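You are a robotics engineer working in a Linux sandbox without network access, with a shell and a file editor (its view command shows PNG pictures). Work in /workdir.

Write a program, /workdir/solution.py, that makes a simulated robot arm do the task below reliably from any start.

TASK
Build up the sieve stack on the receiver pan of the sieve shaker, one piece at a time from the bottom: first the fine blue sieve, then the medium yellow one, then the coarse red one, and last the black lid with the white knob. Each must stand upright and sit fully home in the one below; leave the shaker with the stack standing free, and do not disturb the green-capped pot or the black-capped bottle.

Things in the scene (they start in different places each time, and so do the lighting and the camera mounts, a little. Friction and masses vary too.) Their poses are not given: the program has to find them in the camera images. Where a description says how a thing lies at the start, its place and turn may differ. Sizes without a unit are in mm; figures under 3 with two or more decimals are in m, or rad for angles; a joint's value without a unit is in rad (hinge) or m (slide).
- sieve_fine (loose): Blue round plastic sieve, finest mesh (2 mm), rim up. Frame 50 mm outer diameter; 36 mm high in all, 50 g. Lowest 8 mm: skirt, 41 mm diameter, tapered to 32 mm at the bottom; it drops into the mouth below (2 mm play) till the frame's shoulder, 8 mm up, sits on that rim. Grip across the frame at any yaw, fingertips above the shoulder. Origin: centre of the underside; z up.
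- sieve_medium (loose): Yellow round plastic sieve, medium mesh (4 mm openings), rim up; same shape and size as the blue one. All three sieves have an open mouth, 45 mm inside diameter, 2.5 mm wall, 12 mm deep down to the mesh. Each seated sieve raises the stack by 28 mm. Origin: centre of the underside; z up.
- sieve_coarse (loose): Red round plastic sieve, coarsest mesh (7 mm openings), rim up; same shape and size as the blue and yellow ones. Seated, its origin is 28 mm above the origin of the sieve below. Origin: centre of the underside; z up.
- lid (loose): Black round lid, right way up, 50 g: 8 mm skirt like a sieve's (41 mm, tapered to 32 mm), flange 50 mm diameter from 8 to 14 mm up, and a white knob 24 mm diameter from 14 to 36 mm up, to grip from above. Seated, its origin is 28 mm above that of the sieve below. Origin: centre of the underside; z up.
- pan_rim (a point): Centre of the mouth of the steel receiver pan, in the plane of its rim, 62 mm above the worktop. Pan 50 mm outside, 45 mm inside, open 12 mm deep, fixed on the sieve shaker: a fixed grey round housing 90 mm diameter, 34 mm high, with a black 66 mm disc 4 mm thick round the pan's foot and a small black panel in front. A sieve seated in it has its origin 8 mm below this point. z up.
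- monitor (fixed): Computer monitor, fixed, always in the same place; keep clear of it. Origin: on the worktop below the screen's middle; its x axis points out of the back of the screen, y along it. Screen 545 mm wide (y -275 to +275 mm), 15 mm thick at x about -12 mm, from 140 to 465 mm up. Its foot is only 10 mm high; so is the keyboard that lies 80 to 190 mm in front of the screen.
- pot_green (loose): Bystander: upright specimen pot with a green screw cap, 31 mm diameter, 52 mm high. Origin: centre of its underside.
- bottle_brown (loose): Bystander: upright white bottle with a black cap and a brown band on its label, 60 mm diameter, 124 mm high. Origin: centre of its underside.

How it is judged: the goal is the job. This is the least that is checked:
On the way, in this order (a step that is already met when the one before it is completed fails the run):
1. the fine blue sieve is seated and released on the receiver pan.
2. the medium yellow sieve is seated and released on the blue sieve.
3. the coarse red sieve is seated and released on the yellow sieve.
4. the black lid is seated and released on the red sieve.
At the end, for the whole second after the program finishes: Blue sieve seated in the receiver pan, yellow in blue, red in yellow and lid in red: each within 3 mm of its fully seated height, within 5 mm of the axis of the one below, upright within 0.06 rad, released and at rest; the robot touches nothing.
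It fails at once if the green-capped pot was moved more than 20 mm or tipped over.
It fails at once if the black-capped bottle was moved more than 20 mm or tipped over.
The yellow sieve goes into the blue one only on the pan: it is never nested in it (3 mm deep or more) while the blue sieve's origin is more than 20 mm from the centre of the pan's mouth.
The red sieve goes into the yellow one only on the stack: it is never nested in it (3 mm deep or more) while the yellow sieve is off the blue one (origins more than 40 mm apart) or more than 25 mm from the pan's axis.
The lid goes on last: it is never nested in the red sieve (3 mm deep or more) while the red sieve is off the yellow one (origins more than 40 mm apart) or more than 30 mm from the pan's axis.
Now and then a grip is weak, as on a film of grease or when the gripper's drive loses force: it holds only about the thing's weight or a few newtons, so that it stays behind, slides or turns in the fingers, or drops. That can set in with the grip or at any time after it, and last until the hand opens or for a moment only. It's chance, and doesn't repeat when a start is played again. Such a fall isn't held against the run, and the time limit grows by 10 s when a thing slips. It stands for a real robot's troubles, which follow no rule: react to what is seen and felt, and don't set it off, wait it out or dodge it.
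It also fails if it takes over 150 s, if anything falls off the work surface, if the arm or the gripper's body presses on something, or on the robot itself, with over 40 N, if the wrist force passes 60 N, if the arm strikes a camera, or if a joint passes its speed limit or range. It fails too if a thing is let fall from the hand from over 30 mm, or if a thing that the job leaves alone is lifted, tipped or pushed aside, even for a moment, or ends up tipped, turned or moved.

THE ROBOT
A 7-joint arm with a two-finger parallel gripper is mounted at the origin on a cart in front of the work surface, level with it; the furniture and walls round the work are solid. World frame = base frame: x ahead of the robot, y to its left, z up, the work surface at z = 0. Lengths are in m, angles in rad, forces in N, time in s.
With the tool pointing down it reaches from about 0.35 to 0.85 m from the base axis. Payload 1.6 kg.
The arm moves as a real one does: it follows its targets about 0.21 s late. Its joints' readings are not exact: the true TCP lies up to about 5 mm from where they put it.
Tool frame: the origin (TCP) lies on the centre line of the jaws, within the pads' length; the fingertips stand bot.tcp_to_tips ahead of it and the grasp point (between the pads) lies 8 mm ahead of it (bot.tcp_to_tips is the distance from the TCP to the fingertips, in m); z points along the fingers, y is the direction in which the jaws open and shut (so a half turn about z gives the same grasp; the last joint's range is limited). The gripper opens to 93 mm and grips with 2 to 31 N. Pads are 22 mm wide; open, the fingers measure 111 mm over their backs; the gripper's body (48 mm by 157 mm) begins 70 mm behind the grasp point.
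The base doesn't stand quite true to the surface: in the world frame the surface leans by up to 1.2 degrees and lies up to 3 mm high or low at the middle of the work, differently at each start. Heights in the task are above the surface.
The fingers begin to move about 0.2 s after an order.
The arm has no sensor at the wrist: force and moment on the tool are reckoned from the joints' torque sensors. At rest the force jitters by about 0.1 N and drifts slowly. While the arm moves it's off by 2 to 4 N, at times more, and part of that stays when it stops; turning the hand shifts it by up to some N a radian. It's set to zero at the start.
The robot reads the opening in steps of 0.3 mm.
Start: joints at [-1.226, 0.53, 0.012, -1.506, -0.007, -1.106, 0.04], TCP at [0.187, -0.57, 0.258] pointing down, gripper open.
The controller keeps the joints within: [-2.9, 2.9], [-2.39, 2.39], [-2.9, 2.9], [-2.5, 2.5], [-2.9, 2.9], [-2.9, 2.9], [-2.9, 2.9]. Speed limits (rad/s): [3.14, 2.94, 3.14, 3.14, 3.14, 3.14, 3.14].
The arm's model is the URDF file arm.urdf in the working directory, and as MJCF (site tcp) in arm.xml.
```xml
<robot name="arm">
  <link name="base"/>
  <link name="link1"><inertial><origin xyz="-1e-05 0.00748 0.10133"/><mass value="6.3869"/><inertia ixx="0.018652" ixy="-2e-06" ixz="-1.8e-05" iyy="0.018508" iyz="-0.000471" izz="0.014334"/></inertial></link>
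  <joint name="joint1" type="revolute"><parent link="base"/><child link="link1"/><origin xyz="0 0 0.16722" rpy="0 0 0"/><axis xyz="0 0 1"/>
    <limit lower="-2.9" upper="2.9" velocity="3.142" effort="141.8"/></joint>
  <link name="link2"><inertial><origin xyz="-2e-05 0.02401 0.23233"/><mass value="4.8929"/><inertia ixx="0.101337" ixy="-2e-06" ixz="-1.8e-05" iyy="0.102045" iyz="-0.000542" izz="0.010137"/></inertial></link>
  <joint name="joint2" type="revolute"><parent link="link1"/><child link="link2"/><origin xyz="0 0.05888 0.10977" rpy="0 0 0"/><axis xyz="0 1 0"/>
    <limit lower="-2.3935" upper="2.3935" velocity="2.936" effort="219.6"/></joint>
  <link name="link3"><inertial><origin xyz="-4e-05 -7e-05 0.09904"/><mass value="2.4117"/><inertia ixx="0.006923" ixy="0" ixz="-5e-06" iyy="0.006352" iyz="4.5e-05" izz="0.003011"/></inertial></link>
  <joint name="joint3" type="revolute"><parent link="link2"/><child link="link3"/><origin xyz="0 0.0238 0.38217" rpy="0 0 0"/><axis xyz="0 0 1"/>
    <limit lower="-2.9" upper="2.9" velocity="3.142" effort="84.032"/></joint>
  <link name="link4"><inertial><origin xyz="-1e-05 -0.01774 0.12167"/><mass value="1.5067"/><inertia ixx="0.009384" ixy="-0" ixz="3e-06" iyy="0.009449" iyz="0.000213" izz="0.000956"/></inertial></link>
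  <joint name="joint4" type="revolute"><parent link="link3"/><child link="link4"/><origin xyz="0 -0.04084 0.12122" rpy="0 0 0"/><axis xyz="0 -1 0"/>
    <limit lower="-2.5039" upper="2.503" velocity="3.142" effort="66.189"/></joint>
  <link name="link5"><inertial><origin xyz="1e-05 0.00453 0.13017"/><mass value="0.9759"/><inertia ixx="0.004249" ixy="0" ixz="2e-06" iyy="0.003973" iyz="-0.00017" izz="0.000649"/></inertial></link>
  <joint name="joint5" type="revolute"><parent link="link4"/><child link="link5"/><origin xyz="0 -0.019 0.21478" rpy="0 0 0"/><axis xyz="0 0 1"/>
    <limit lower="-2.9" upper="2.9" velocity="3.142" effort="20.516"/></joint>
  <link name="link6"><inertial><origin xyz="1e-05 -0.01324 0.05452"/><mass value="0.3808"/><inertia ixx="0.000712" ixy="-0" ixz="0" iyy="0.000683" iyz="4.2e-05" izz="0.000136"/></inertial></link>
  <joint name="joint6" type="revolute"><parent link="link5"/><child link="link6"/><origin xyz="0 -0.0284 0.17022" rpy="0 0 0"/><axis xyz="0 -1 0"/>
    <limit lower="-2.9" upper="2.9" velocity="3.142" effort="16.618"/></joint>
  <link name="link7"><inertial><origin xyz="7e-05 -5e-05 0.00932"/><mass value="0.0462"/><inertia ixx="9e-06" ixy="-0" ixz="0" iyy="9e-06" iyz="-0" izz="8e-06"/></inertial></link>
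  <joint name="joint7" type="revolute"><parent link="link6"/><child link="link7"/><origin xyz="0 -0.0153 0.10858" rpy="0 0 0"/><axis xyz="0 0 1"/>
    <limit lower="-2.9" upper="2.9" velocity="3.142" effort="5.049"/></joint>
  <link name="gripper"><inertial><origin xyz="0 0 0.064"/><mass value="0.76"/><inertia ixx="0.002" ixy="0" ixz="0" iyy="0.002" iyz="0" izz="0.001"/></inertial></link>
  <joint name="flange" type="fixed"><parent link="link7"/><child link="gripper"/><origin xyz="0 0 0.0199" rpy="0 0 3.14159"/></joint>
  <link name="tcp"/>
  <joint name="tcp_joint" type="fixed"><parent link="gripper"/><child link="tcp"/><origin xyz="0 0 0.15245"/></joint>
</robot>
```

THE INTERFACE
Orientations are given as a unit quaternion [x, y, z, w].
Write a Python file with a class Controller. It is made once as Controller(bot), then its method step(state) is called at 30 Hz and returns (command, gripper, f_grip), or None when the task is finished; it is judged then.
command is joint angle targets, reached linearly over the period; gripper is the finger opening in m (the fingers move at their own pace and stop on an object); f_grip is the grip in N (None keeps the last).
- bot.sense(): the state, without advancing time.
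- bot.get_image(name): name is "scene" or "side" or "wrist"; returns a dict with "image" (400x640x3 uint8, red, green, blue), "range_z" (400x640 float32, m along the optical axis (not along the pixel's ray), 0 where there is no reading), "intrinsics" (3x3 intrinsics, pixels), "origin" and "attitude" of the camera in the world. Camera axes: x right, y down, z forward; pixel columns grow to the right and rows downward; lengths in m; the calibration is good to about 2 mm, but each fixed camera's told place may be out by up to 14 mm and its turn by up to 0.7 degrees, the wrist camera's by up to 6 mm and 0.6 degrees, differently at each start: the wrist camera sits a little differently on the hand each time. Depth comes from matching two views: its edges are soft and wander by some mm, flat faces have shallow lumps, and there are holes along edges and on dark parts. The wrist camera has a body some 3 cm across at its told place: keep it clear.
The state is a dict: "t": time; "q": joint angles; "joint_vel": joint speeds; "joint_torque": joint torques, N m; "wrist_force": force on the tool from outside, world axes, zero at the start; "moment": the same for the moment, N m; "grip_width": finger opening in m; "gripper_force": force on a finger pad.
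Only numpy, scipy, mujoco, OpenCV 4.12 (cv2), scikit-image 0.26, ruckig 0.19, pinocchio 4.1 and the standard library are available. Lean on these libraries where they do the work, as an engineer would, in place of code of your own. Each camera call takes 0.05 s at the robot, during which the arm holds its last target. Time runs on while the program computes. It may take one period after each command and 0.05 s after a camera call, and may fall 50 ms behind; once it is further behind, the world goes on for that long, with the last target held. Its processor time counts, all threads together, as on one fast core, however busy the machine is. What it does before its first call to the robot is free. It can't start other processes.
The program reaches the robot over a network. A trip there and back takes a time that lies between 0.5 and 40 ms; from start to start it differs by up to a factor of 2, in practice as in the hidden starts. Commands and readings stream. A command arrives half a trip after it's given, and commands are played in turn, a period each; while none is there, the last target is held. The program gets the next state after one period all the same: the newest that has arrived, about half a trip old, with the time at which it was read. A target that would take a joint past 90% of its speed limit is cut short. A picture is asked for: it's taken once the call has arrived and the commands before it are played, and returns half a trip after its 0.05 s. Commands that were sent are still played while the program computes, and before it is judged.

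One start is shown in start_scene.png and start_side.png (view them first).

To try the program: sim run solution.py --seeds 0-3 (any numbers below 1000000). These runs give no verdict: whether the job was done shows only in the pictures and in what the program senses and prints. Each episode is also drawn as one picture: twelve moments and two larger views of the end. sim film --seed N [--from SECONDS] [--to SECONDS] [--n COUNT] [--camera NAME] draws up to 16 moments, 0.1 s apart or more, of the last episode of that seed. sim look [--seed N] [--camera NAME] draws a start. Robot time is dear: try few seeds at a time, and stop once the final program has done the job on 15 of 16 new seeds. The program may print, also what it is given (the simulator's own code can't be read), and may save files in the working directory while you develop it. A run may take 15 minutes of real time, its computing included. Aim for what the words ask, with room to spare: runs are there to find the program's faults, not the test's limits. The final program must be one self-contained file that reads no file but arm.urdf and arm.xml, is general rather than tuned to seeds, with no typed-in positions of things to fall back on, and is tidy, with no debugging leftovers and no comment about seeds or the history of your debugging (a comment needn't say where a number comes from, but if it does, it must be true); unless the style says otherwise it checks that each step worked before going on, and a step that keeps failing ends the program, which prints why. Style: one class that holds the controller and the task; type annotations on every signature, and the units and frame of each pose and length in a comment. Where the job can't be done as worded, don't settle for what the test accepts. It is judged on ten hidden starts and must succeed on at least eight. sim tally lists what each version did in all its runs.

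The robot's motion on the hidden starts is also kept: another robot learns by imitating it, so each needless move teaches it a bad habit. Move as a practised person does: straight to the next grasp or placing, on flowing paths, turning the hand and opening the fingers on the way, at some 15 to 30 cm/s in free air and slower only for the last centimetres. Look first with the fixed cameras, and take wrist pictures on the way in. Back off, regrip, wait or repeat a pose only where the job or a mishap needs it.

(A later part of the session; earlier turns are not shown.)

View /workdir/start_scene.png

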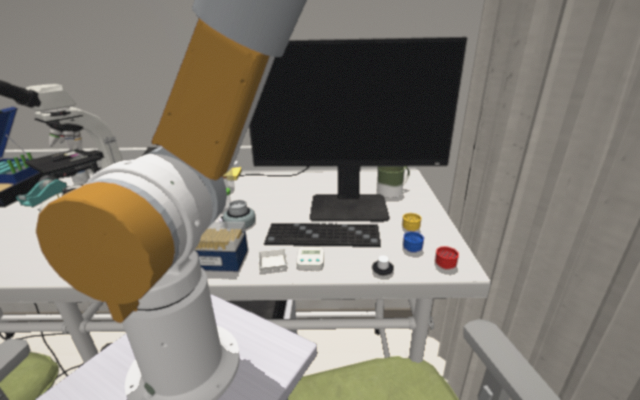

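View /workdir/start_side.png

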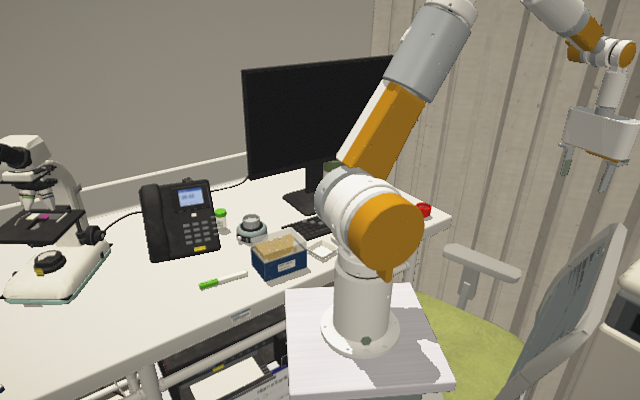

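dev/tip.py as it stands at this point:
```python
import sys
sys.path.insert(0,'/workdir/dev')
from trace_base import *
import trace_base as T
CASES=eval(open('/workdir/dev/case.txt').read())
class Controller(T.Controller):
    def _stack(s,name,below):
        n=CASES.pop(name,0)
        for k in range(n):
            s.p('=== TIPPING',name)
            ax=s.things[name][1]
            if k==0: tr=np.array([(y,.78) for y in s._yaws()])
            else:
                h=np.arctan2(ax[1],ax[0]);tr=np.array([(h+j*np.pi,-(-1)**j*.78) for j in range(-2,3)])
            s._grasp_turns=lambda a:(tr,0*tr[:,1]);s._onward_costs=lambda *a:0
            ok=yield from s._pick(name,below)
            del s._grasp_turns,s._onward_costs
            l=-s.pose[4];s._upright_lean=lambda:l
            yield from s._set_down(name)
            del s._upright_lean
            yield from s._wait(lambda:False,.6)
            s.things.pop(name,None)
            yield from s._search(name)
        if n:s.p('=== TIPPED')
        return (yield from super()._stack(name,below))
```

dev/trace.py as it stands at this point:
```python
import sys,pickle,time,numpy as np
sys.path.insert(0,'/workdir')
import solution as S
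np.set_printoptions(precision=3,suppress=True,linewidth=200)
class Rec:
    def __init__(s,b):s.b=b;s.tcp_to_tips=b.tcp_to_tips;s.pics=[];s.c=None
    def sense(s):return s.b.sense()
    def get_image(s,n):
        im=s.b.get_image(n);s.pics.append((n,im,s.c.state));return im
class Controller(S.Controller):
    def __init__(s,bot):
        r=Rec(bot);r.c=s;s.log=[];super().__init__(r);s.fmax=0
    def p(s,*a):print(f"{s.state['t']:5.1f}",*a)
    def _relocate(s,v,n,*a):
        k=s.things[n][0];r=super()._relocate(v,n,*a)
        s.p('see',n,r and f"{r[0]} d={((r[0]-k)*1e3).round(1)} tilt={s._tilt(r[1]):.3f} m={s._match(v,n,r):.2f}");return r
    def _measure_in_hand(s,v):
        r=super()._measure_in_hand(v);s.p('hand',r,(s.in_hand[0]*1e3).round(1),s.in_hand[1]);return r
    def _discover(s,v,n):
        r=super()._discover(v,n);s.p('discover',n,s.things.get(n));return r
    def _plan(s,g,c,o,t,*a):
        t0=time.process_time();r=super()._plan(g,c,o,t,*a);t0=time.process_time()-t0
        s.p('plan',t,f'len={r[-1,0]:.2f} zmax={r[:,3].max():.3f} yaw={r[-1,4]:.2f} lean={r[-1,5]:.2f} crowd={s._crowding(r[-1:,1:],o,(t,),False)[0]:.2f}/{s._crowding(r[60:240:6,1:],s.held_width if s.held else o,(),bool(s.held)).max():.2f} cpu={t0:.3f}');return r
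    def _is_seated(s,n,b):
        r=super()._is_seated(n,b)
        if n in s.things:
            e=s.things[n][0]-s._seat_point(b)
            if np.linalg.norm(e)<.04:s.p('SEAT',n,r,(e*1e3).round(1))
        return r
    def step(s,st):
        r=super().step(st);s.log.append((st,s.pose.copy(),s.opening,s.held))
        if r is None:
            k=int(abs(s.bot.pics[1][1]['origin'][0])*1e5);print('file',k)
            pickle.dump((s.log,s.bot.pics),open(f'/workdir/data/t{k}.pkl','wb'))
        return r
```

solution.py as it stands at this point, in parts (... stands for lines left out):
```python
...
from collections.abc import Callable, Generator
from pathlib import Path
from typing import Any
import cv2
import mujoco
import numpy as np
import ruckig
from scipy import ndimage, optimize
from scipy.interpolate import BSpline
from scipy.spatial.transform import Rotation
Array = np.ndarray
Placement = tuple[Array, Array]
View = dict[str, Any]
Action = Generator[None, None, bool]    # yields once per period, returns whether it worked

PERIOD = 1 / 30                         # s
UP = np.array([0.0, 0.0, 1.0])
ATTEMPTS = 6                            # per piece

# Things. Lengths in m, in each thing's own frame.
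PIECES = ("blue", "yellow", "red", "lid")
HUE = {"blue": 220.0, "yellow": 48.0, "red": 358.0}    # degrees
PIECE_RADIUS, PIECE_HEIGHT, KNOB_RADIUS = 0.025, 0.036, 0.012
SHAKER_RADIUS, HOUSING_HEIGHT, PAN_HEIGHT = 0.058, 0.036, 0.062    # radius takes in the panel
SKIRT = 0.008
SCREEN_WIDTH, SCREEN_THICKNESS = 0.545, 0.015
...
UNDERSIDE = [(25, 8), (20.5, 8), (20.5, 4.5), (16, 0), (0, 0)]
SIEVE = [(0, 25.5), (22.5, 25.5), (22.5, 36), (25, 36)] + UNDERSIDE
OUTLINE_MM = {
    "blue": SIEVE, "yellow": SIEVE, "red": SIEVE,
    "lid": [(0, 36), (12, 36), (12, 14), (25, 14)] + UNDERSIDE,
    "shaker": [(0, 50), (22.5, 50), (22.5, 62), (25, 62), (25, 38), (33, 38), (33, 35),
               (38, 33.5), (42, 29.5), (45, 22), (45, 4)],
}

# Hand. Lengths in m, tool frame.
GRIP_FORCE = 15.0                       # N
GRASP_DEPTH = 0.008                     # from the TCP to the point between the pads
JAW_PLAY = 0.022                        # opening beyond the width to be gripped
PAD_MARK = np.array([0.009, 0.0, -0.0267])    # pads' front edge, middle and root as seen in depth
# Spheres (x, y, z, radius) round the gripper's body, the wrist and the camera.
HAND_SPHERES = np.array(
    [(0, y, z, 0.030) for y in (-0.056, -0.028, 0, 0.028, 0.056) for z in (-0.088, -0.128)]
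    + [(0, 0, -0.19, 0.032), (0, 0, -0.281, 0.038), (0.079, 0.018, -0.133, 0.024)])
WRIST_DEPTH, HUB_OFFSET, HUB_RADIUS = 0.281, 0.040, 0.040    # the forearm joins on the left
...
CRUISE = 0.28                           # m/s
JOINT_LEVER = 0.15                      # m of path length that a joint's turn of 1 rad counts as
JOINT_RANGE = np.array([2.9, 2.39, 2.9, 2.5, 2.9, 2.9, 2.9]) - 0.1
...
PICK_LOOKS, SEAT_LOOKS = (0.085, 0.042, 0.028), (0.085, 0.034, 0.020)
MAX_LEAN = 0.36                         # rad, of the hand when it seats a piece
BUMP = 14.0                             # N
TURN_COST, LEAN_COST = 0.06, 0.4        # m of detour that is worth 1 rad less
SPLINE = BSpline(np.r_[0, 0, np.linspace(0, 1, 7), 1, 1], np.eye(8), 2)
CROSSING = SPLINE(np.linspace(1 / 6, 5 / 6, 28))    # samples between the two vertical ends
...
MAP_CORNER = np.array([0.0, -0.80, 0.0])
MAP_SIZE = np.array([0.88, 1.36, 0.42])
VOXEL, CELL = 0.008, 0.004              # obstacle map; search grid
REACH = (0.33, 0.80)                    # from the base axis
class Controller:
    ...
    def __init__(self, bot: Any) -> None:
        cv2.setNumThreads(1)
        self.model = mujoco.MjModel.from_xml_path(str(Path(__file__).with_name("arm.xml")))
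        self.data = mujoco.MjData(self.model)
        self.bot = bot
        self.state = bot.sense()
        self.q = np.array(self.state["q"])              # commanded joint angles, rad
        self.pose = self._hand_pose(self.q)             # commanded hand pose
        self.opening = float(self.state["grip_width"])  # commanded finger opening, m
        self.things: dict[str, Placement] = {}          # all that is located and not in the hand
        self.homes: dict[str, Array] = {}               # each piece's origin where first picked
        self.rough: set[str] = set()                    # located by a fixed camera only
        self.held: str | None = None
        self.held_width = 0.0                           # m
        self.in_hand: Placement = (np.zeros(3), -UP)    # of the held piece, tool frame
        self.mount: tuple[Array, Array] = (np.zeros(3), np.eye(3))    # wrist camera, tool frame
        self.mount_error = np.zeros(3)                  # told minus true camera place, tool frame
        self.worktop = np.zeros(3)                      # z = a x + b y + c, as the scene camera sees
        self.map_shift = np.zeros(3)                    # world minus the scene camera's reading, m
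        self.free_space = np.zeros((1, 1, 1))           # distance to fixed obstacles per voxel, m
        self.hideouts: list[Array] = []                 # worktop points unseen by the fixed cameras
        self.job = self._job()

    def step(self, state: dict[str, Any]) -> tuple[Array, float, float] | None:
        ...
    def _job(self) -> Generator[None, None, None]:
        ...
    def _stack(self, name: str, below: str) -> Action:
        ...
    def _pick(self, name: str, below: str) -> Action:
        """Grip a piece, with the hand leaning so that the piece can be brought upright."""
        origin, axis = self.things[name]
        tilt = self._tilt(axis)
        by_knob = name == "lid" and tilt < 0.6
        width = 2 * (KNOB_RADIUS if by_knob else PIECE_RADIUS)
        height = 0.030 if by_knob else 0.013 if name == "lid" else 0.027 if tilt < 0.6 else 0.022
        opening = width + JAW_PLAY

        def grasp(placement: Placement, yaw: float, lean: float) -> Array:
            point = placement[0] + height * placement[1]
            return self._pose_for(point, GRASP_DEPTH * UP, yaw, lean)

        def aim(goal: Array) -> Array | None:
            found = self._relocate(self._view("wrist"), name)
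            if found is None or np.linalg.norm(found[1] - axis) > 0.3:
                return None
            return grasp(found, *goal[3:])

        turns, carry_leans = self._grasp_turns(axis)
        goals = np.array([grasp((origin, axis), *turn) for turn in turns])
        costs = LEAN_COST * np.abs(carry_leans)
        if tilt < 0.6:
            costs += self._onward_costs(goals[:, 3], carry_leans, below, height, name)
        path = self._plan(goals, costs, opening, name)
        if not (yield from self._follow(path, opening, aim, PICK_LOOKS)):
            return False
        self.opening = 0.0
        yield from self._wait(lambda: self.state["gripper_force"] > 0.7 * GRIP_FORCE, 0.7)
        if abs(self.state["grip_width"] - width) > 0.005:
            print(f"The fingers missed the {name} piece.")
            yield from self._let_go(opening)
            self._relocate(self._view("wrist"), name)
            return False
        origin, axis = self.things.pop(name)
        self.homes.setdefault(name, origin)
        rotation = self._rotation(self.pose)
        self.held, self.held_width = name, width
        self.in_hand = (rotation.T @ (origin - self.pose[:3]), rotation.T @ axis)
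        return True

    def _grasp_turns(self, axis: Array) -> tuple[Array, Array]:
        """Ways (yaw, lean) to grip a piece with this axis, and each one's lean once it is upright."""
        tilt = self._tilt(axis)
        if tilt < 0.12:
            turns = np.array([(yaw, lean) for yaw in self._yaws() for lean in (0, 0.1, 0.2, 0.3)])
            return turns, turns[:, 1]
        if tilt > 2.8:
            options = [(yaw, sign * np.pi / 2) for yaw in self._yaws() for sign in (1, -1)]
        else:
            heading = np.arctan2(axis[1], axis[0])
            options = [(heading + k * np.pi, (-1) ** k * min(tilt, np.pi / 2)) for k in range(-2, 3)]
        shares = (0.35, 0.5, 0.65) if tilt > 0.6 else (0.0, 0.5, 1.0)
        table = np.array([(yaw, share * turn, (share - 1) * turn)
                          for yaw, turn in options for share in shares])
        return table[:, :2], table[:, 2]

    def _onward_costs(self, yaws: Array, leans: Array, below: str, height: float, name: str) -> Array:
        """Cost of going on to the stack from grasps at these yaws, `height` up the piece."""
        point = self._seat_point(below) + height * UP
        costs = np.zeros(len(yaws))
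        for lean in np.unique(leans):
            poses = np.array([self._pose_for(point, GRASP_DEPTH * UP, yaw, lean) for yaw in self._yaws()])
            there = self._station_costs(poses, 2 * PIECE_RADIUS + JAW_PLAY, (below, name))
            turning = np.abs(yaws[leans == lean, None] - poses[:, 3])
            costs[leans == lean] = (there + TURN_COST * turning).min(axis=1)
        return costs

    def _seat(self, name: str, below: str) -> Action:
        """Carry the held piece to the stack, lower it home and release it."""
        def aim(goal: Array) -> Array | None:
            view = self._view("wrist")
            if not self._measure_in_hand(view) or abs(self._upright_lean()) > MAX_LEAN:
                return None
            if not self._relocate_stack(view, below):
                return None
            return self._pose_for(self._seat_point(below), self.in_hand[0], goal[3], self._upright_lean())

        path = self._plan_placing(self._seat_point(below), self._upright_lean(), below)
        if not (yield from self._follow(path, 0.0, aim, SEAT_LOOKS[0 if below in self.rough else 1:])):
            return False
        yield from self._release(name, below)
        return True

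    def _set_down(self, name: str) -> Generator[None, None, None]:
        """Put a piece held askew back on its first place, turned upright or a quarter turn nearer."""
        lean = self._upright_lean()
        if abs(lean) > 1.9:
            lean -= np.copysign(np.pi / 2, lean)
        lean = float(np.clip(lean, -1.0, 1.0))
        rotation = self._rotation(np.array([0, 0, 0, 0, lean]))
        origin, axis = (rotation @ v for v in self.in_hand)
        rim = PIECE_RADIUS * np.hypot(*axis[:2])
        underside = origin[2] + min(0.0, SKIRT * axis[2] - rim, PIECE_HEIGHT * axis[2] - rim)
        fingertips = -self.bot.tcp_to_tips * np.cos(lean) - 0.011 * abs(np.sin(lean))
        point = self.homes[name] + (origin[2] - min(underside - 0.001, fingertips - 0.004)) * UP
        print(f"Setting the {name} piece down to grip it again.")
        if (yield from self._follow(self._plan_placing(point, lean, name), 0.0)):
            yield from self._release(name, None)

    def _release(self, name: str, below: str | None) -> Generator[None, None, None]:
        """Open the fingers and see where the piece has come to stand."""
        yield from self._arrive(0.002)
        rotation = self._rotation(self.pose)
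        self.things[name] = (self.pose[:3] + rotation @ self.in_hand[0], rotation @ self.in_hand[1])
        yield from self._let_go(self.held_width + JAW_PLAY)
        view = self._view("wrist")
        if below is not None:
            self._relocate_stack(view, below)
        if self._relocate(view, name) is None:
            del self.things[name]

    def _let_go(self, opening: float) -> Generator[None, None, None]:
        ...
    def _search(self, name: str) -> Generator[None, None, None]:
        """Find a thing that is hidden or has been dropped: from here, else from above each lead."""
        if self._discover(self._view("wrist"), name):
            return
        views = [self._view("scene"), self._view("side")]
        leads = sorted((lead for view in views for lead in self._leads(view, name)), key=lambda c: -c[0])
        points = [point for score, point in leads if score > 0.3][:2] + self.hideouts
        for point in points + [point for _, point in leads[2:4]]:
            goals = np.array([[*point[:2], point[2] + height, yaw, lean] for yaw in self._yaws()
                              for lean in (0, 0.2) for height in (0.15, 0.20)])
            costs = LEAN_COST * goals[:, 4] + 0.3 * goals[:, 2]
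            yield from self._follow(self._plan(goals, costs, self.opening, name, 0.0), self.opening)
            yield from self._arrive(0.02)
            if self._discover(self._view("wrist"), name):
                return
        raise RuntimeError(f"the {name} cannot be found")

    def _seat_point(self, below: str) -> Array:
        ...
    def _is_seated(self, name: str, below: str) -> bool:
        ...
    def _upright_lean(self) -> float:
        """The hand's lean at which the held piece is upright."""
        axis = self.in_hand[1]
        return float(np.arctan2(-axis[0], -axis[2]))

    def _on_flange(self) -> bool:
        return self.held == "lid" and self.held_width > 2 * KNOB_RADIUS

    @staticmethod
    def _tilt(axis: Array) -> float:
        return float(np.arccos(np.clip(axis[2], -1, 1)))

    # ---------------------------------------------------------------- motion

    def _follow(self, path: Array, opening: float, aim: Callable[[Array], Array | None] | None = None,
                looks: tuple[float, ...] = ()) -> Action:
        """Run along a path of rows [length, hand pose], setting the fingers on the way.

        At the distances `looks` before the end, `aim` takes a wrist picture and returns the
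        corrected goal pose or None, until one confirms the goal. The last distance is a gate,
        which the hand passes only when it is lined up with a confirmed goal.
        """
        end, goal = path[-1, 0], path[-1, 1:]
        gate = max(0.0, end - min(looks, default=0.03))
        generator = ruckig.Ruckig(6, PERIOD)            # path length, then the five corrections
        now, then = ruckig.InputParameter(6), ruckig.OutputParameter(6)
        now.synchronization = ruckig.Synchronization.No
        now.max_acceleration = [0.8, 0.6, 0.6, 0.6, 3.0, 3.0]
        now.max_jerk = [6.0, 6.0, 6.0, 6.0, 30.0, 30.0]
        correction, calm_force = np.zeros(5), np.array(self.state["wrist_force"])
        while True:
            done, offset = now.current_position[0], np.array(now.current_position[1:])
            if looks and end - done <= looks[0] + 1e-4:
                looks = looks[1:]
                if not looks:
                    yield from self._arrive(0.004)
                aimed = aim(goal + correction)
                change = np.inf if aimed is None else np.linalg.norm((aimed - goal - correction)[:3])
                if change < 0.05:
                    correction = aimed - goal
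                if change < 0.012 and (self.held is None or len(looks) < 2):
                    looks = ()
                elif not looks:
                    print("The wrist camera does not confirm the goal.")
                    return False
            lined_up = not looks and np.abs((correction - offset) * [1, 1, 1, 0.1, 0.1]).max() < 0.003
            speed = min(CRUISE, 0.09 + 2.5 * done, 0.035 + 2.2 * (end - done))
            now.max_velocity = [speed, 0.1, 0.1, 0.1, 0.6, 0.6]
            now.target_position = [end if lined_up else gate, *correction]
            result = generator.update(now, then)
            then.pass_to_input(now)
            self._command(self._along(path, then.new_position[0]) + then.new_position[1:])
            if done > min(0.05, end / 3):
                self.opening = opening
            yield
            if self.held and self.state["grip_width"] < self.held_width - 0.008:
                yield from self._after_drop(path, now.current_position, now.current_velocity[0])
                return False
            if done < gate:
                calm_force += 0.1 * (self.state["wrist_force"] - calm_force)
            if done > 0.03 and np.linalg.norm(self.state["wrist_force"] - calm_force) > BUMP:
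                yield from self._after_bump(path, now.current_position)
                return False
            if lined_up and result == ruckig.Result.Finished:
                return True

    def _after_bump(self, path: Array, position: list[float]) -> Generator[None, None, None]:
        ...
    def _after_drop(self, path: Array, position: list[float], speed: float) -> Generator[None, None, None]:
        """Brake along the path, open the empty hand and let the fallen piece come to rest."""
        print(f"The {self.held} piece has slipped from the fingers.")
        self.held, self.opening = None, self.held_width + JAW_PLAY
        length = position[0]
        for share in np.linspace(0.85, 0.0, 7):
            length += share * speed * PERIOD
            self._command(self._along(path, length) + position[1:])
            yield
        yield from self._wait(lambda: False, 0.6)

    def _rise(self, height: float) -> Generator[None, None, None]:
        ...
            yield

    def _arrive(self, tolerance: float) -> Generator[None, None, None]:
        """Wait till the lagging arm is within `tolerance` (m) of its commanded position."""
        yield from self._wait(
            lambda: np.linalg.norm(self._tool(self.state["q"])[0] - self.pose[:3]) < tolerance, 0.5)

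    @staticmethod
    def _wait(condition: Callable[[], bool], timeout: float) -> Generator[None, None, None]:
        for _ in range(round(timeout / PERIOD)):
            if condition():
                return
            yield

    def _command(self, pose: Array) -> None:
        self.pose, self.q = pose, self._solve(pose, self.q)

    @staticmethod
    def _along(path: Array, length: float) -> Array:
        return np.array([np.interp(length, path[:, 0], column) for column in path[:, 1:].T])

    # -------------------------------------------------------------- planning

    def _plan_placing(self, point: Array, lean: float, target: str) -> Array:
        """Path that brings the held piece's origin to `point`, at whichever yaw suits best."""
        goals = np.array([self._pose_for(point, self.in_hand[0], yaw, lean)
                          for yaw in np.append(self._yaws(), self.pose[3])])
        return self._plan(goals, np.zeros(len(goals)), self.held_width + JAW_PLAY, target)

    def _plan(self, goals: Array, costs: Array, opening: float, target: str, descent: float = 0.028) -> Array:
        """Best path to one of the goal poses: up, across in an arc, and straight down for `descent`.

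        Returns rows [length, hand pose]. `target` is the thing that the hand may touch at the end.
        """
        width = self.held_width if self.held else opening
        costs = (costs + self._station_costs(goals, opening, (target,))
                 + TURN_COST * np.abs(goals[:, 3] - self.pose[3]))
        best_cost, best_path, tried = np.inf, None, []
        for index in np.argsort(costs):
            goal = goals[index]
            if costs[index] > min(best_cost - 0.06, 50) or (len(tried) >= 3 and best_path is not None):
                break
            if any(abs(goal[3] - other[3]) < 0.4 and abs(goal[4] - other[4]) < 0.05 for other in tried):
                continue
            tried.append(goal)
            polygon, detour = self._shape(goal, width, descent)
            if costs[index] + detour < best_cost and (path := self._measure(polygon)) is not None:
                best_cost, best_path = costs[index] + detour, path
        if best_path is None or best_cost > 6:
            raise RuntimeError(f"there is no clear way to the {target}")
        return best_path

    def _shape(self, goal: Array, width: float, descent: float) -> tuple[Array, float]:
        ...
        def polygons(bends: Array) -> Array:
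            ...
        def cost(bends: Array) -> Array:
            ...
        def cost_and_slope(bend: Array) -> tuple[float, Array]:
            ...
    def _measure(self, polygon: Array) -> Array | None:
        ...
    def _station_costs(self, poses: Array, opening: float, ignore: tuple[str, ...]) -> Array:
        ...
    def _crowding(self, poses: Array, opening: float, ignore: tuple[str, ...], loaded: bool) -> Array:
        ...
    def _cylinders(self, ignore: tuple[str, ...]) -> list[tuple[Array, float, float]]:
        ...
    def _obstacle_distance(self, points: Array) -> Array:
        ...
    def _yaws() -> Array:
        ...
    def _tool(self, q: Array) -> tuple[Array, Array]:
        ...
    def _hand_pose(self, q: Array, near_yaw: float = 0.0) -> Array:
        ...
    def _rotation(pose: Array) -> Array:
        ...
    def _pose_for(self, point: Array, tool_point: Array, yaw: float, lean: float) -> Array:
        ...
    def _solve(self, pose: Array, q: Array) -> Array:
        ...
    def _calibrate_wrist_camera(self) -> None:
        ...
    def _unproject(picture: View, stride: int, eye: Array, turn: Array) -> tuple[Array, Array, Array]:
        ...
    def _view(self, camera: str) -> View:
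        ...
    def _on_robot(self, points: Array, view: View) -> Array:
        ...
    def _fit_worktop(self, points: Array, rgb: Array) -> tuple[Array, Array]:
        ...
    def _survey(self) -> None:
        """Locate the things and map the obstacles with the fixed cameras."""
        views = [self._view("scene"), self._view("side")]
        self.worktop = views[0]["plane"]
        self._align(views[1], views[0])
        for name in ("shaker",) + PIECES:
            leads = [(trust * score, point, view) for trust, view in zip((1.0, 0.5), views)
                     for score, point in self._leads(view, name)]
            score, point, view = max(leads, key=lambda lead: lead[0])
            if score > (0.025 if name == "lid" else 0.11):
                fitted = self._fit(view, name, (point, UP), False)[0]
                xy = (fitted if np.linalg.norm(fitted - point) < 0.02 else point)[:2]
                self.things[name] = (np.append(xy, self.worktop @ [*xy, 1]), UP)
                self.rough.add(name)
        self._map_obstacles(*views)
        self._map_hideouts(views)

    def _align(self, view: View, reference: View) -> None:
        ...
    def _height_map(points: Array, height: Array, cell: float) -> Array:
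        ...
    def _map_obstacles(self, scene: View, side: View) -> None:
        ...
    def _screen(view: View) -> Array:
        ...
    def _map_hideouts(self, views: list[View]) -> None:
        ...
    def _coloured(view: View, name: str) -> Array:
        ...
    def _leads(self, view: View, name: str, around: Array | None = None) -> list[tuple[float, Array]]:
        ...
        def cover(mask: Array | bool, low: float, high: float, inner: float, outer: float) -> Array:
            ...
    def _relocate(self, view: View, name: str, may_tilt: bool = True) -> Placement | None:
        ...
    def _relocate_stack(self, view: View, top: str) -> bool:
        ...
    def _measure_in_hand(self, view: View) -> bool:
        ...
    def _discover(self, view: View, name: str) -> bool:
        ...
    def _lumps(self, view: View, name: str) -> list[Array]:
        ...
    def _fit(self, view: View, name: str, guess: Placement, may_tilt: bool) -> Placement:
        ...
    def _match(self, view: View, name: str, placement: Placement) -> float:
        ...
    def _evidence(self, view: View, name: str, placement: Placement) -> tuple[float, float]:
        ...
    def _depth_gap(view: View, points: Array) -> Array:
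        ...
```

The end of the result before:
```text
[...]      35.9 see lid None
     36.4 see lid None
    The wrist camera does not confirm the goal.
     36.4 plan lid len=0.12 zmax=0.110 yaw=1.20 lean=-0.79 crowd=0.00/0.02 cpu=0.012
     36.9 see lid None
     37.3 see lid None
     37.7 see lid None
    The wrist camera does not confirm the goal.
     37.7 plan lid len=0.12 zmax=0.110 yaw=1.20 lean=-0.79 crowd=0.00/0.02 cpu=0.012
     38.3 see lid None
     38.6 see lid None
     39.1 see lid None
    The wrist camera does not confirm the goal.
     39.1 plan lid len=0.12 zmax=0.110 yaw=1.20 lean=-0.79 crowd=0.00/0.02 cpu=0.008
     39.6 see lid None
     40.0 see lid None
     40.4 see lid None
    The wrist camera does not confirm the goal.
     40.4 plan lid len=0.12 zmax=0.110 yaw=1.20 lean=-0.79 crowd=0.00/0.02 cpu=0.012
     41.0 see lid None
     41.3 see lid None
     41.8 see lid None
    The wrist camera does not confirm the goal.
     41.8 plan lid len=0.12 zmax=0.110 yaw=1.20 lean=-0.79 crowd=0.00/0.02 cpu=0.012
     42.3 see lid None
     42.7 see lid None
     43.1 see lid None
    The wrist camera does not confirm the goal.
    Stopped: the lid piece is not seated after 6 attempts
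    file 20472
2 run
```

```bash
cd /workdir; rm data/t19369.pkl; sed -i "s/(s.log,s.bot.pics),open/(s.log,s.bot.pics[:3]+s.bot.pics[3:][-30:]),open/" dev/trace.py; sim film --seed 4 --from 33.5 --to 37 --n 8 --camera wrist
```

```text
picture: /workdir/pics/part_1_4.png
```

View /workdir/pics/part_1_4.png

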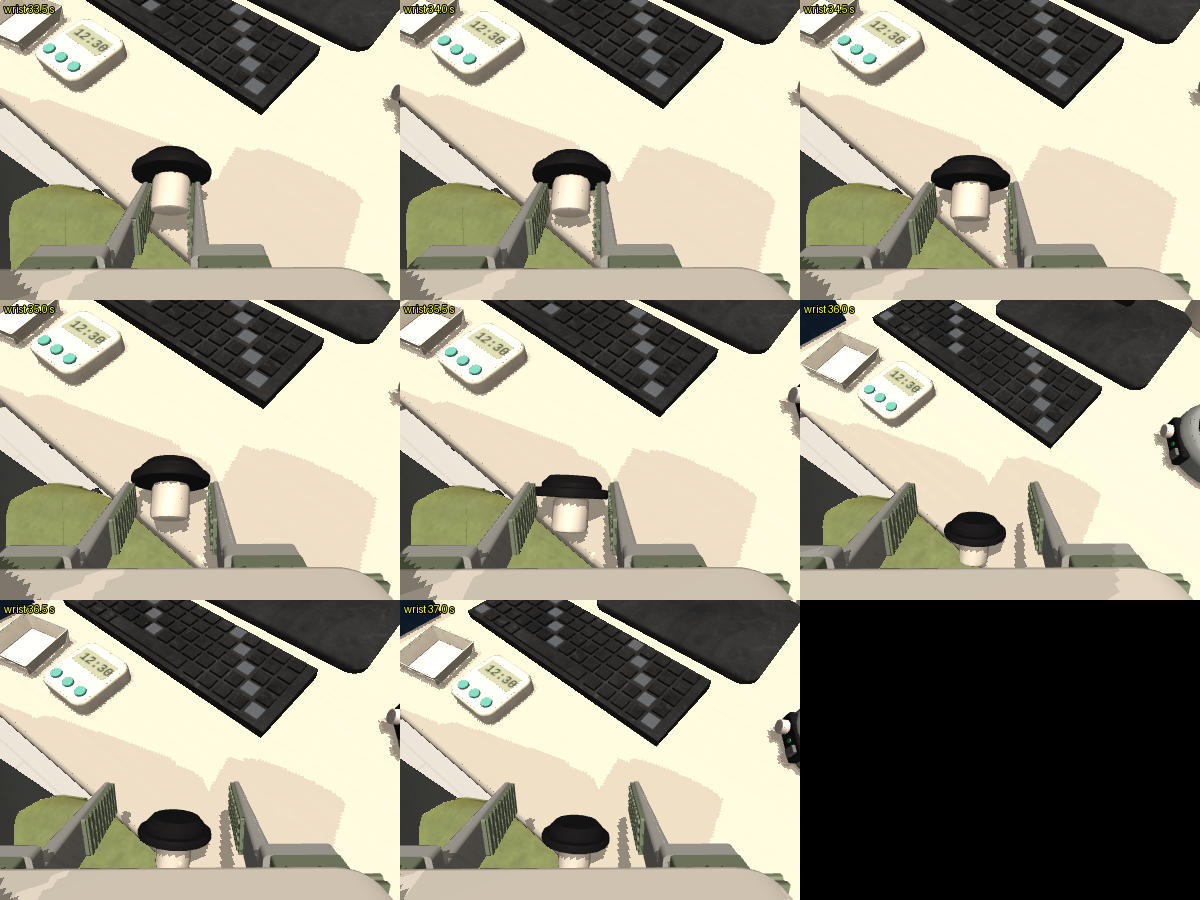

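```bash
cd /workdir; python - <<'E'
import pickle,numpy as np
for k,t0 in((22802,21.5),(22088,19.0),(21135,4.0)):
    log,_=pickle.load(open(f'data/t{k}.pkl','rb'))
    print(k,[(round(l[0]['t'],2),round(l[0]['grip_width']*1e3,1),round(l[0]['gripper_force'],1)) for l in log if t0<l[0]['t']<t0+.9][::2])
s=open('solution.py').read()
def rep(a,b):
    global s
    assert s.count(a)==1,a
    s=s.replace(a,b)
def between(a,b,new):
    global s
    i=s.index(a);j=s.index(b,i);s=s[:i]+new+s[j:]
rep("ATTEMPTS = 6 ","ATTEMPTS = 8 ")
rep("BUMP =","RIGHTING_LEAN = 0.9                     # rad; more would bring the camera near the worktop\nTIPPED = 0.6                            # rad of tilt from which a piece is first set upright\nBUMP =")
s=s.replace("tilt < 0.6","tilt < TIPPED").replace("tilt > 0.6","tilt > TIPPED")
rep('''        height = 0.030 if by_knob else 0.013 if name == "lid" else 0.027 if tilt < TIPPED else 0.022
''','''        # Height of the grasp point up the piece, m. A tipped lid is gripped across its flange.
        height = ((0.030, 0.011) if name == "lid" else (0.027, 0.022))[tilt >= TIPPED]
''')
rep('''            point = placement[0] + height * placement[1]
            return self._pose_for(point, GRASP_DEPTH * UP, yaw, lean)
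''','''            pose = self._pose_for(placement[0] + height * placement[1], GRASP_DEPTH * UP, yaw, lean)
            pose[2] = max(pose[2], self._lowest(placement) + self._tip_room(lean))
            return pose
''')
rep('''        if not (yield from self._follow(path, opening, aim, PICK_LOOKS)):
            return False
''','''        if not (yield from self._follow(path, opening, aim, PICK_LOOKS)):
            self._forget(name)
            return False
''')
rep('''            self._relocate(self._view("wrist"), name)
            return False
''','''            self._forget(name)
            return False
''')
between("        if tilt > 2.8:","    def _onward_costs",'''        if tilt > 2.9:
            options = [(yaw, sign * np.pi / 2) for yaw in self._yaws() for sign in (1, -1)]
        else:
            heading = np.arctan2(axis[1], axis[0])
            amount = np.pi / 2 if tilt > 2.5 else min(tilt, 2 * RIGHTING_LEAN)
            options = [(heading + k * np.pi, (-1) ** k * amount) for k in range(-2, 3)]
        shares = (0.43, 0.5, 0.57) if tilt >= TIPPED else (0.0, 0.5, 1.0)
        table = np.array([(yaw, share * turn, (share - 1) * turn) for yaw, turn in options for share in shares])
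        table = table[np.abs(table[:, 1]) <= RIGHTING_LEAN + 1e-6]
        return table[:, :2], table[:, 2]

''')
between("        if abs(lean) > 1.9:",'        print(f"Setting','''        if abs(lean) > 1.65:
            lean -= np.copysign(np.pi / 2, lean) if abs(lean) < 2.6 else lean - np.copysign(RIGHTING_LEAN, lean)
        lean = float(np.clip(lean, -RIGHTING_LEAN, RIGHTING_LEAN))
        rotation = self._rotation(np.array([0, 0, 0, 0, lean]))
        origin, axis = (rotation @ v for v in self.in_hand)    # from the TCP, world axes
        tcp_height = max(0.001 - self._lowest((origin, axis)), self._tip_room(lean))
        point = self.homes[name] + (tcp_height + origin[2]) * UP
''')
rep('''        if abs(lean) > 1.65:
            lean -= np.copysign(np.pi / 2, lean) if abs(lean) < 2.6 else lean - np.copysign(RIGHTING_LEAN, lean)
''','''        if abs(lean) > 1.65:
            lean -= np.copysign(np.pi / 2, lean)
''')
rep('''            del self.things[name]
''','''            self._forget(name)

    def _forget(self, name: str) -> None:
        """Drop a thing's placement, so that it is searched for afresh."""
        self.last_seen[name] = self.things.pop(name)[0]
        self.rough.discard(name)
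''')
rep('''        self.rough: set''','''        self.last_seen: dict[str, Array] = {}           # where each thing was when it was lost
        self.rough: set''')
rep('''        self.held, self.opening = None, self.held_width + JAW_PLAY
''','''        self.last_seen[self.held] = np.append(self._tool(self.state["q"])[0][:2], self.homes[self.held][2])
        self.held, self.opening = None, self.held_width + JAW_PLAY
''')
between('''        views = [self._view("scene"), self._view("side")]
        leads = sorted''',"            goals = np.array([[*point",'''        views = [self._view("scene"), self._view("side")]
        leads = sorted((lead for view in views for lead in self._leads(view, name)), key=lambda c: -c[0])
        points = [point for score, point in leads[:1] if score > 0.3]
        if name in self.last_seen:
            points += [self.last_seen[name]] + self._lumps(views[0], name)
        for point in points + self.hideouts + [point for _, point in leads[:3]]:
''')
rep('''            yield from self._follow(self._plan(goals, costs, self.opening, name, 0.0), self.opening)
''','''            path = self._plan(goals, costs, self.opening, name, 0.0)
            if path is None:
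                continue
            yield from self._follow(path, self.opening)
''')
rep('''        if best_path is None or best_cost > 6:
            raise RuntimeError(f"there is no clear way to the {target}")
        return best_path
''','''        if best_cost > 6:
            print(f"There is no clear way to the {target}.")
            return None
        return best_path
''')
rep("descent: float = 0.028) -> Array:","descent: float = 0.028) -> Array | None:")
rep("lean: float, target: str) -> Array:","lean: float, target: str) -> Array | None:")
rep("def _follow(self, path: Array, opening","def _follow(self, path: Array | None, opening")
rep('''        end, goal = path[-1, 0]''','''        if path is None:
            return False
        end, goal = path[-1, 0]''')
rep('''            path = self._plan(goals, costs, self.opening, name, 0.0)
            if path is None:
                continue
            yield from self._follow(path, self.opening)
''','''            if not (yield from self._follow(self._plan(goals, costs, self.opening, name, 0.0), self.opening)):
                continue
''')
rep('''    @staticmethod
    def _tilt(''','''    def _tip_room(self, lean: float) -> float:
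        """Least height of the TCP above a surface at which the fingertips stay clear of it (m)."""
        return float(self.bot.tcp_to_tips * np.cos(lean) + PAD_WIDTH / 2 * abs(np.sin(lean)) + 0.004)

    @staticmethod
    def _lowest(placement: Placement) -> float:
        """The z of a piece's lowest point."""
        origin, axis = placement
        rim = PIECE_RADIUS * np.hypot(*axis[:2])
        return float(origin[2] + min(0.0, SKIRT * axis[2] - rim, PIECE_HEIGHT * axis[2] - 0.6 * rim))

    @staticmethod
    def _tilt(''')
rep("JAW_PLAY =","PAD_WIDTH = 0.022\nJAW_PLAY =")
# exact lowest point from the outline
between('''    @staticmethod
    def _lowest(''','''    @staticmethod
    def _tilt(''','''    @staticmethod
    def _lowest(name: str, placement: Placement) -> float:
        """The z of a piece's lowest point."""
        origin, axis = placement
        return float(origin[2] + (np.array(OUTLINE_MM[name]) @ [-np.hypot(*axis[:2]), axis[2]]).min() / 1000)

''')
rep("self._lowest(placement)","self._lowest(name, placement)");rep("self._lowest((origin","self._lowest(name, (origin")
rep('''SEAT_LOOKS[0 if below in self.rough else 1:])):
''','''SEAT_LOOKS[0 if below in self.rough else 1:])):
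            if below in self.rough:
                self._forget(below)
''')
open('solution.py','w').write(s)
E
sed -i "s/t0=time.process_time()-t0$/t0=time.process_time()-t0\n        if r is None:return r/" dev/trace.py
echo "{'yellow':2,'lid':1}" > dev/case.txt;  sim run dev/tip.py --seeds 1,4 > run3.txt;  grep -vE "printed|drawn|see shaker|hand True" run3.txt | cut -c1-150
```

```text
22802 [(21.53, 35.9, 0.0), (21.6, 23.3, 15.0), (21.67, 23.3, 15.0), (21.73, 23.3, 15.0), (21.8, 23.6, 8.4), (21.87, 23.6, 1.6), (21.93, 23.6, 1.4), (22.0, 23.6, 1.4), (22.07, 23.6, 1.3), (22.13, 10.8, 0.0), (22.2, 2.8, 0.0), (22.27, 0.8, 0.0), (22.33, 0.5, 0.0)]
22088 [(19.01, 69.8, 0.0), (19.07, 55.7, 0.0), (19.14, 49.2, 15.0), (19.21, 49.2, 15.0), (19.27, 49.2, 15.0), (19.34, 48.9, 4.2), (19.41, 48.9, 3.6), (19.48, 48.9, 3.6), (19.54, 48.7, 3.6), (19.61, 48.7, 3.6), (19.68, 39.9, 0.0), (19.74, 10.5, 0.0), (19.81, 2.5, 0.0), (19.88, 0.8, 0.0)]
21135 [(4.03, 55.7, 0.0), (4.09, 48.7, 15.0), (4.16, 48.7, 15.0), (4.22, 48.7, 15.0), (4.29, 48.9, 2.3), (4.36, 48.9, 1.6), (4.42, 48.9, 1.6), (4.49, 48.7, 1.6), (4.56, 48.7, 1.6), (4.62, 33.9, 0.0), (4.69, 8.5, 0.0), (4.76, 2.0, 0.0), (4.83, 0.5, 0.0), (4.89, 2.5, 0.0)]
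seed 1: ran (53.26 s, 1.8 s of it while the program computed)
  peaks (forces smoothed over 0.04 s; joint_speed as a share of its limit): {'wrist_N': 3.94, 'joint_speed': 0.63}
      0.0 plan blue len=0.53 zmax=0.257 yaw=-1.20 lean=0.00 crowd=0.00/0.69 cpu=0.008
      2.7 see blue [ 0.404 -0.175  0.002] d=[-8.2  4.9  5. ] tilt=0.022 m=1.00
      4.0 plan shaker len=0.52 zmax=0.146 yaw=-1.20 lean=-0.01 crowd=0.00/0.00 cpu=0.005
      7.5 see blue [0.345 0.249 0.056] d=[0.3 0.2 0.1] tilt=0.014 m=1.00
      7.5 SEAT blue True [-0.2  0.3  0.1]
      7.5 === TIPPING yellow
      7.5 plan yellow len=0.65 zmax=0.145 yaw=-2.70 lean=0.78 crowd=0.01/0.00 cpu=0.008
     10.0 see yellow [ 0.607 -0.24  -0.   ] d=[2.4 0.2 1.1] tilt=0.007 m=1.00
    Setting the yellow piece down to grip it again.
     11.3 plan yellow len=0.73 zmax=0.088 yaw=0.90 lean=-0.78 crowd=0.00/0.00 cpu=0.047
     15.4 see yellow [ 0.612 -0.232  0.015] d=[  5.8   8.1 -11. ] tilt=1.020 m=0.97
     16.1 discover yellow (array([ 0.628, -0.213, -0.003]), array([ 0.008, -0.005,  1.   ]))
     16.1 === TIPPING yellow
    There is no clear way to the yellow.
    Setting the yellow piece down to grip it again.
     16.1 plan yellow len=0.50 zmax=0.087 yaw=2.10 lean=0.78 crowd=0.01/0.01 cpu=0.072
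     19.8 see yellow None
     20.4 discover yellow (array([ 0.661, -0.201, -0.003]), array([0.015, 0.017, 1.   ]))
     20.4 === TIPPED
     20.4 plan yellow len=0.65 zmax=0.085 yaw=-2.40 lean=0.30 crowd=0.00/1.27 cpu=0.216
     23.2 see yellow [ 0.662 -0.196 -0.002] d=[0.8 4.5 0.7] tilt=0.010 m=1.00
     24.5 plan blue len=0.65 zmax=0.170 yaw=-1.95 lean=0.29 crowd=0.00/0.04 cpu=0.086
     27.3 see blue [0.347 0.249 0.056] d=[ 0.  -0.5 -0.4] tilt=0.000 m=1.00
     28.4 see yellow [0.347 0.249 0.085] d=[0.1 0.  0.4] tilt=0.009 m=1.00
     28.4 SEAT yellow True [ 0.2 -0.3  0.2]
     28.4 plan red len=0.60 zmax=0.172 yaw=-1.95 lean=0.00 crowd=0.00/0.00 cpu=0.008
     30.8 see red [ 0.505 -0.224 -0.   ] d=[ 2.9 -0.1 -0.3] tilt=0.020 m=1.00
     32.1 plan yellow len=0.59 zmax=0.197 yaw=-1.95 lean=0.00 crowd=0.00/0.00 cpu=0.008
     35.8 see red [0.347 0.249 0.112] d=[ 0.  -0.1  0.4] tilt=0.016 m=1.00
     35.8 SEAT red True [-0.2  0.   0.2]
     35.8 === TIPPING lid
     35.8 plan lid len=0.69 zmax=0.199 yaw=-2.25 lean=0.78 crowd=0.00/0.00 cpu=0.004
     38.4 see lid [ 0.524 -0.306  0.001] d=[4.  1.  1.6] tilt=0.020 m=0.97
    Setting the lid piece down to grip it again.
     39.7 plan lid len=0.62 zmax=0.089 yaw=0.75 lean=-0.78 crowd=0.00/0.00 cpu=0.132
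     43.6 see lid [ 0.521 -0.308  0.024] d=[-2.7 -2.6 -2.7] tilt=1.686 m=0.99
     44.3 discover lid (array([ 0.52 , -0.309,  0.025]), array([-0.688, -0.708, -0.159]))
     44.3 === TIPPED
     44.3 plan lid len=0.15 zmax=0.104 yaw=0.80 lean=-0.87 crowd=0.00/0.01 cpu=0.004
     45.0 see lid None
     45.3 see lid None
     45.8 see lid None
    The wrist camera does not confirm the goal.
     45.8 discover lid None
     45.8 plan lid len=0.18 zmax=0.175 yaw=0.75 lean=0.00 crowd=0.00/0.00 cpu=0.008
     47.8 discover lid None
     47.8 plan lid len=0.49 zmax=0.225 yaw=0.75 lean=0.00 crowd=0.00/0.00 cpu=0.008
     50.8 discover lid (array([0.051, 0.023, 0.039]), array([-0.896, -0.435, -0.088]))
    There is no clear way to the lid.
     50.8 discover lid (array([0.051, 0.022, 0.038]), array([-0.923, -0.378, -0.075]))
    There is no clear way to the lid.
     50.8 discover lid (array([0.051, 0.021, 0.036]), array([-0.95 , -0.31 , -0.036]))
    There is no clear way to the lid.
     50.8 discover lid (array([0.051, 0.021, 0.037]), array([-0.951, -0.308, -0.034]))
    There is no clear way to the lid.
     50.8 discover lid (array([0.05 , 0.023, 0.037]), array([-0.927, -0.368, -0.064]))
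    There is no clear way to the lid.
     50.8 discover lid (array([0.051, 0.021, 0.035]), array([-0.933, -0.358, -0.041]))
    There is no clear way to the lid.
     50.8 discover lid (array([0.051, 0.022, 0.04 ]), array([-0.913, -0.357, -0.197]))
    There is no clear way to the lid.
    Stopped: the lid piece is not seated after 8 attempts
    file 19369
seed 4: ran (47.93 s, 2.18 s of it while the program computed)
  peaks (forces smoothed over 0.04 s; joint_speed as a share of its limit): {'wrist_N': 5.49, 'joint_speed': 0.74}
      0.0 plan blue len=0.55 zmax=0.257 yaw=-2.10 lean=0.10 crowd=0.00/0.66 cpu=0.008
      2.7 see blue [ 0.513 -0.225  0.004] d=[ 6.5  1.9 -1.9] tilt=0.005 m=1.00
      4.1 plan shaker len=0.22 zmax=0.143 yaw=-2.10 lean=0.10 crowd=0.00/0.00 cpu=0.029
      6.6 see blue [ 0.629 -0.208  0.056] d=[ 0.2 -0.2 -0.4] tilt=0.008 m=1.00
      6.6 SEAT blue True [ 0.1  0.3 -0.4]
      6.6 === TIPPING yellow
      6.6 plan yellow len=0.30 zmax=0.144 yaw=-2.25 lean=0.78 crowd=0.00/0.00 cpu=0.008
      7.8 see yellow [ 0.474 -0.311  0.005] d=[ 2.1 -3.7 -0.1] tilt=0.012 m=1.00
    Setting the yellow piece down to grip it again.
      9.2 plan yellow len=0.64 zmax=0.092 yaw=0.60 lean=-0.78 crowd=0.00/0.00 cpu=0.031
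    The yellow piece has slipped from the fingers.
     11.2 discover yellow (array([ 0.473, -0.309,  0.005]), array([-0.004, -0.005,  1.   ]))
     11.2 === TIPPING yellow
     11.2 plan yellow len=0.34 zmax=0.094 yaw=-2.21 lean=-0.78 crowd=0.41/0.24 cpu=0.004
     12.5 see yellow [ 0.472 -0.309  0.004] d=[-1.   0.2 -1.9] tilt=0.021 m=1.00
    Setting the yellow piece down to grip it again.
     13.9 plan yellow len=0.36 zmax=0.092 yaw=-2.21 lean=0.78 crowd=0.00/0.31 cpu=0.007
     16.7 see yellow [ 0.477 -0.31   0.03 ] d=[ 2.9  0.5 -0.3] tilt=1.518 m=1.00
     17.4 discover yellow (array([ 0.483, -0.318,  0.032]), array([-0.658, -0.752, -0.04 ]))
     17.4 === TIPPED
     17.4 plan yellow len=0.16 zmax=0.114 yaw=-2.29 lean=0.81 crowd=0.00/0.04 cpu=0.008
     18.1 see yellow [ 0.481 -0.315  0.03 ] d=[-2.4  3.3 -1.5] tilt=1.563 m=1.00
    Setting the yellow piece down to grip it again.
     19.5 plan yellow len=0.46 zmax=0.091 yaw=-0.15 lean=-0.76 crowd=0.00/0.00 cpu=0.022
     22.6 see yellow [ 0.474 -0.313  0.002] d=[ 0.4 -1.8 -4.7] tilt=0.019 m=1.00
     22.6 plan yellow len=0.34 zmax=0.096 yaw=-1.20 lean=0.10 crowd=0.14/0.00 cpu=0.140
     24.1 see yellow [ 0.474 -0.31   0.003] d=[-0.6  2.2  0.8] tilt=0.027 m=1.00
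     25.5 plan blue len=0.29 zmax=0.169 yaw=-2.25 lean=0.08 crowd=0.00/0.00 cpu=0.006
     28.1 see yellow [ 0.629 -0.208  0.084] d=[ 0.5 -0.5  0.1] tilt=0.002 m=1.00
     28.1 SEAT yellow True [0.2 0.  0.1]
     28.1 plan red len=0.59 zmax=0.171 yaw=-2.10 lean=0.10 crowd=0.00/0.00 cpu=0.008
     30.4 see red [0.375 0.206 0.004] d=[ 0.9 -4.1  0.2] tilt=0.014 m=1.00
     31.7 plan yellow len=0.58 zmax=0.196 yaw=-2.10 lean=0.09 crowd=0.00/0.00 cpu=0.004
     34.2 see yellow [ 0.629 -0.207  0.084] d=[0.2 0.3 0.1] tilt=0.000 m=1.00
     35.4 see red [ 0.629 -0.206  0.112] d=[0.2 0.2 0.3] tilt=0.014 m=1.00
     35.4 SEAT red True [0.2 0.7 0.2]
     35.4 === TIPPING lid
     35.4 plan lid len=0.37 zmax=0.198 yaw=-2.10 lean=0.78 crowd=0.00/0.01 cpu=0.008
     36.9 see lid [ 0.387 -0.174  0.006] d=[ 0.5 -0.3  0.2] tilt=0.009 m=0.97
    Setting the lid piece down to grip it again.
     38.2 plan lid len=0.67 zmax=0.094 yaw=1.20 lean=-0.78 crowd=0.00/0.00 cpu=0.040
     42.1 see lid [ 0.384 -0.177  0.03 ] d=[-2.5 -3.2 -2. ] tilt=1.663 m=0.95
     42.8 discover lid (array([ 0.384, -0.177,  0.03 ]), array([-0.357, -0.928, -0.104]))
     42.8 === TIPPED
     42.8 plan lid len=0.15 zmax=0.110 yaw=1.20 lean=-0.84 crowd=0.00/0.02 cpu=0.004
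     43.7 see lid None
     44.0 see lid None
     44.4 see lid None
    The wrist camera does not confirm the goal.
     44.4 discover lid (array([ 0.693, -0.042, -0.023]), array([0.021, 0.023, 0.999]))
    There is no clear way to the lid.
     44.4 discover lid (array([ 0.702, -0.035, -0.023]), array([0.006, 0.002, 1.   ]))
    There is no clear way to the lid.
     44.4 discover lid (array([ 0.7  , -0.038, -0.023]), array([0.007, 0.036, 0.999]))
    There is no clear way to the lid.
     44.4 discover lid (array([ 0.702, -0.036, -0.023]), array([0.012, 0.03 , 0.999]))
    There is no clear way to the lid.
     44.4 discover lid (array([ 0.699, -0.038, -0.023]), array([-0.001, -0.01 ,  1.   ]))
    There is no clear way to the lid.
     44.4 discover lid (array([ 0.694, -0.038, -0.023]), array([0.037, 0.01 , 0.999]))
    There is no clear way to the lid.
     44.4 discover lid (array([ 0.588, -0.043, -0.022]), array([0.007, 0.014, 1.   ]))
    There is no clear way to the lid.
    Stopped: the lid piece is not seated after 8 attempts
    file 20472
2 run
```

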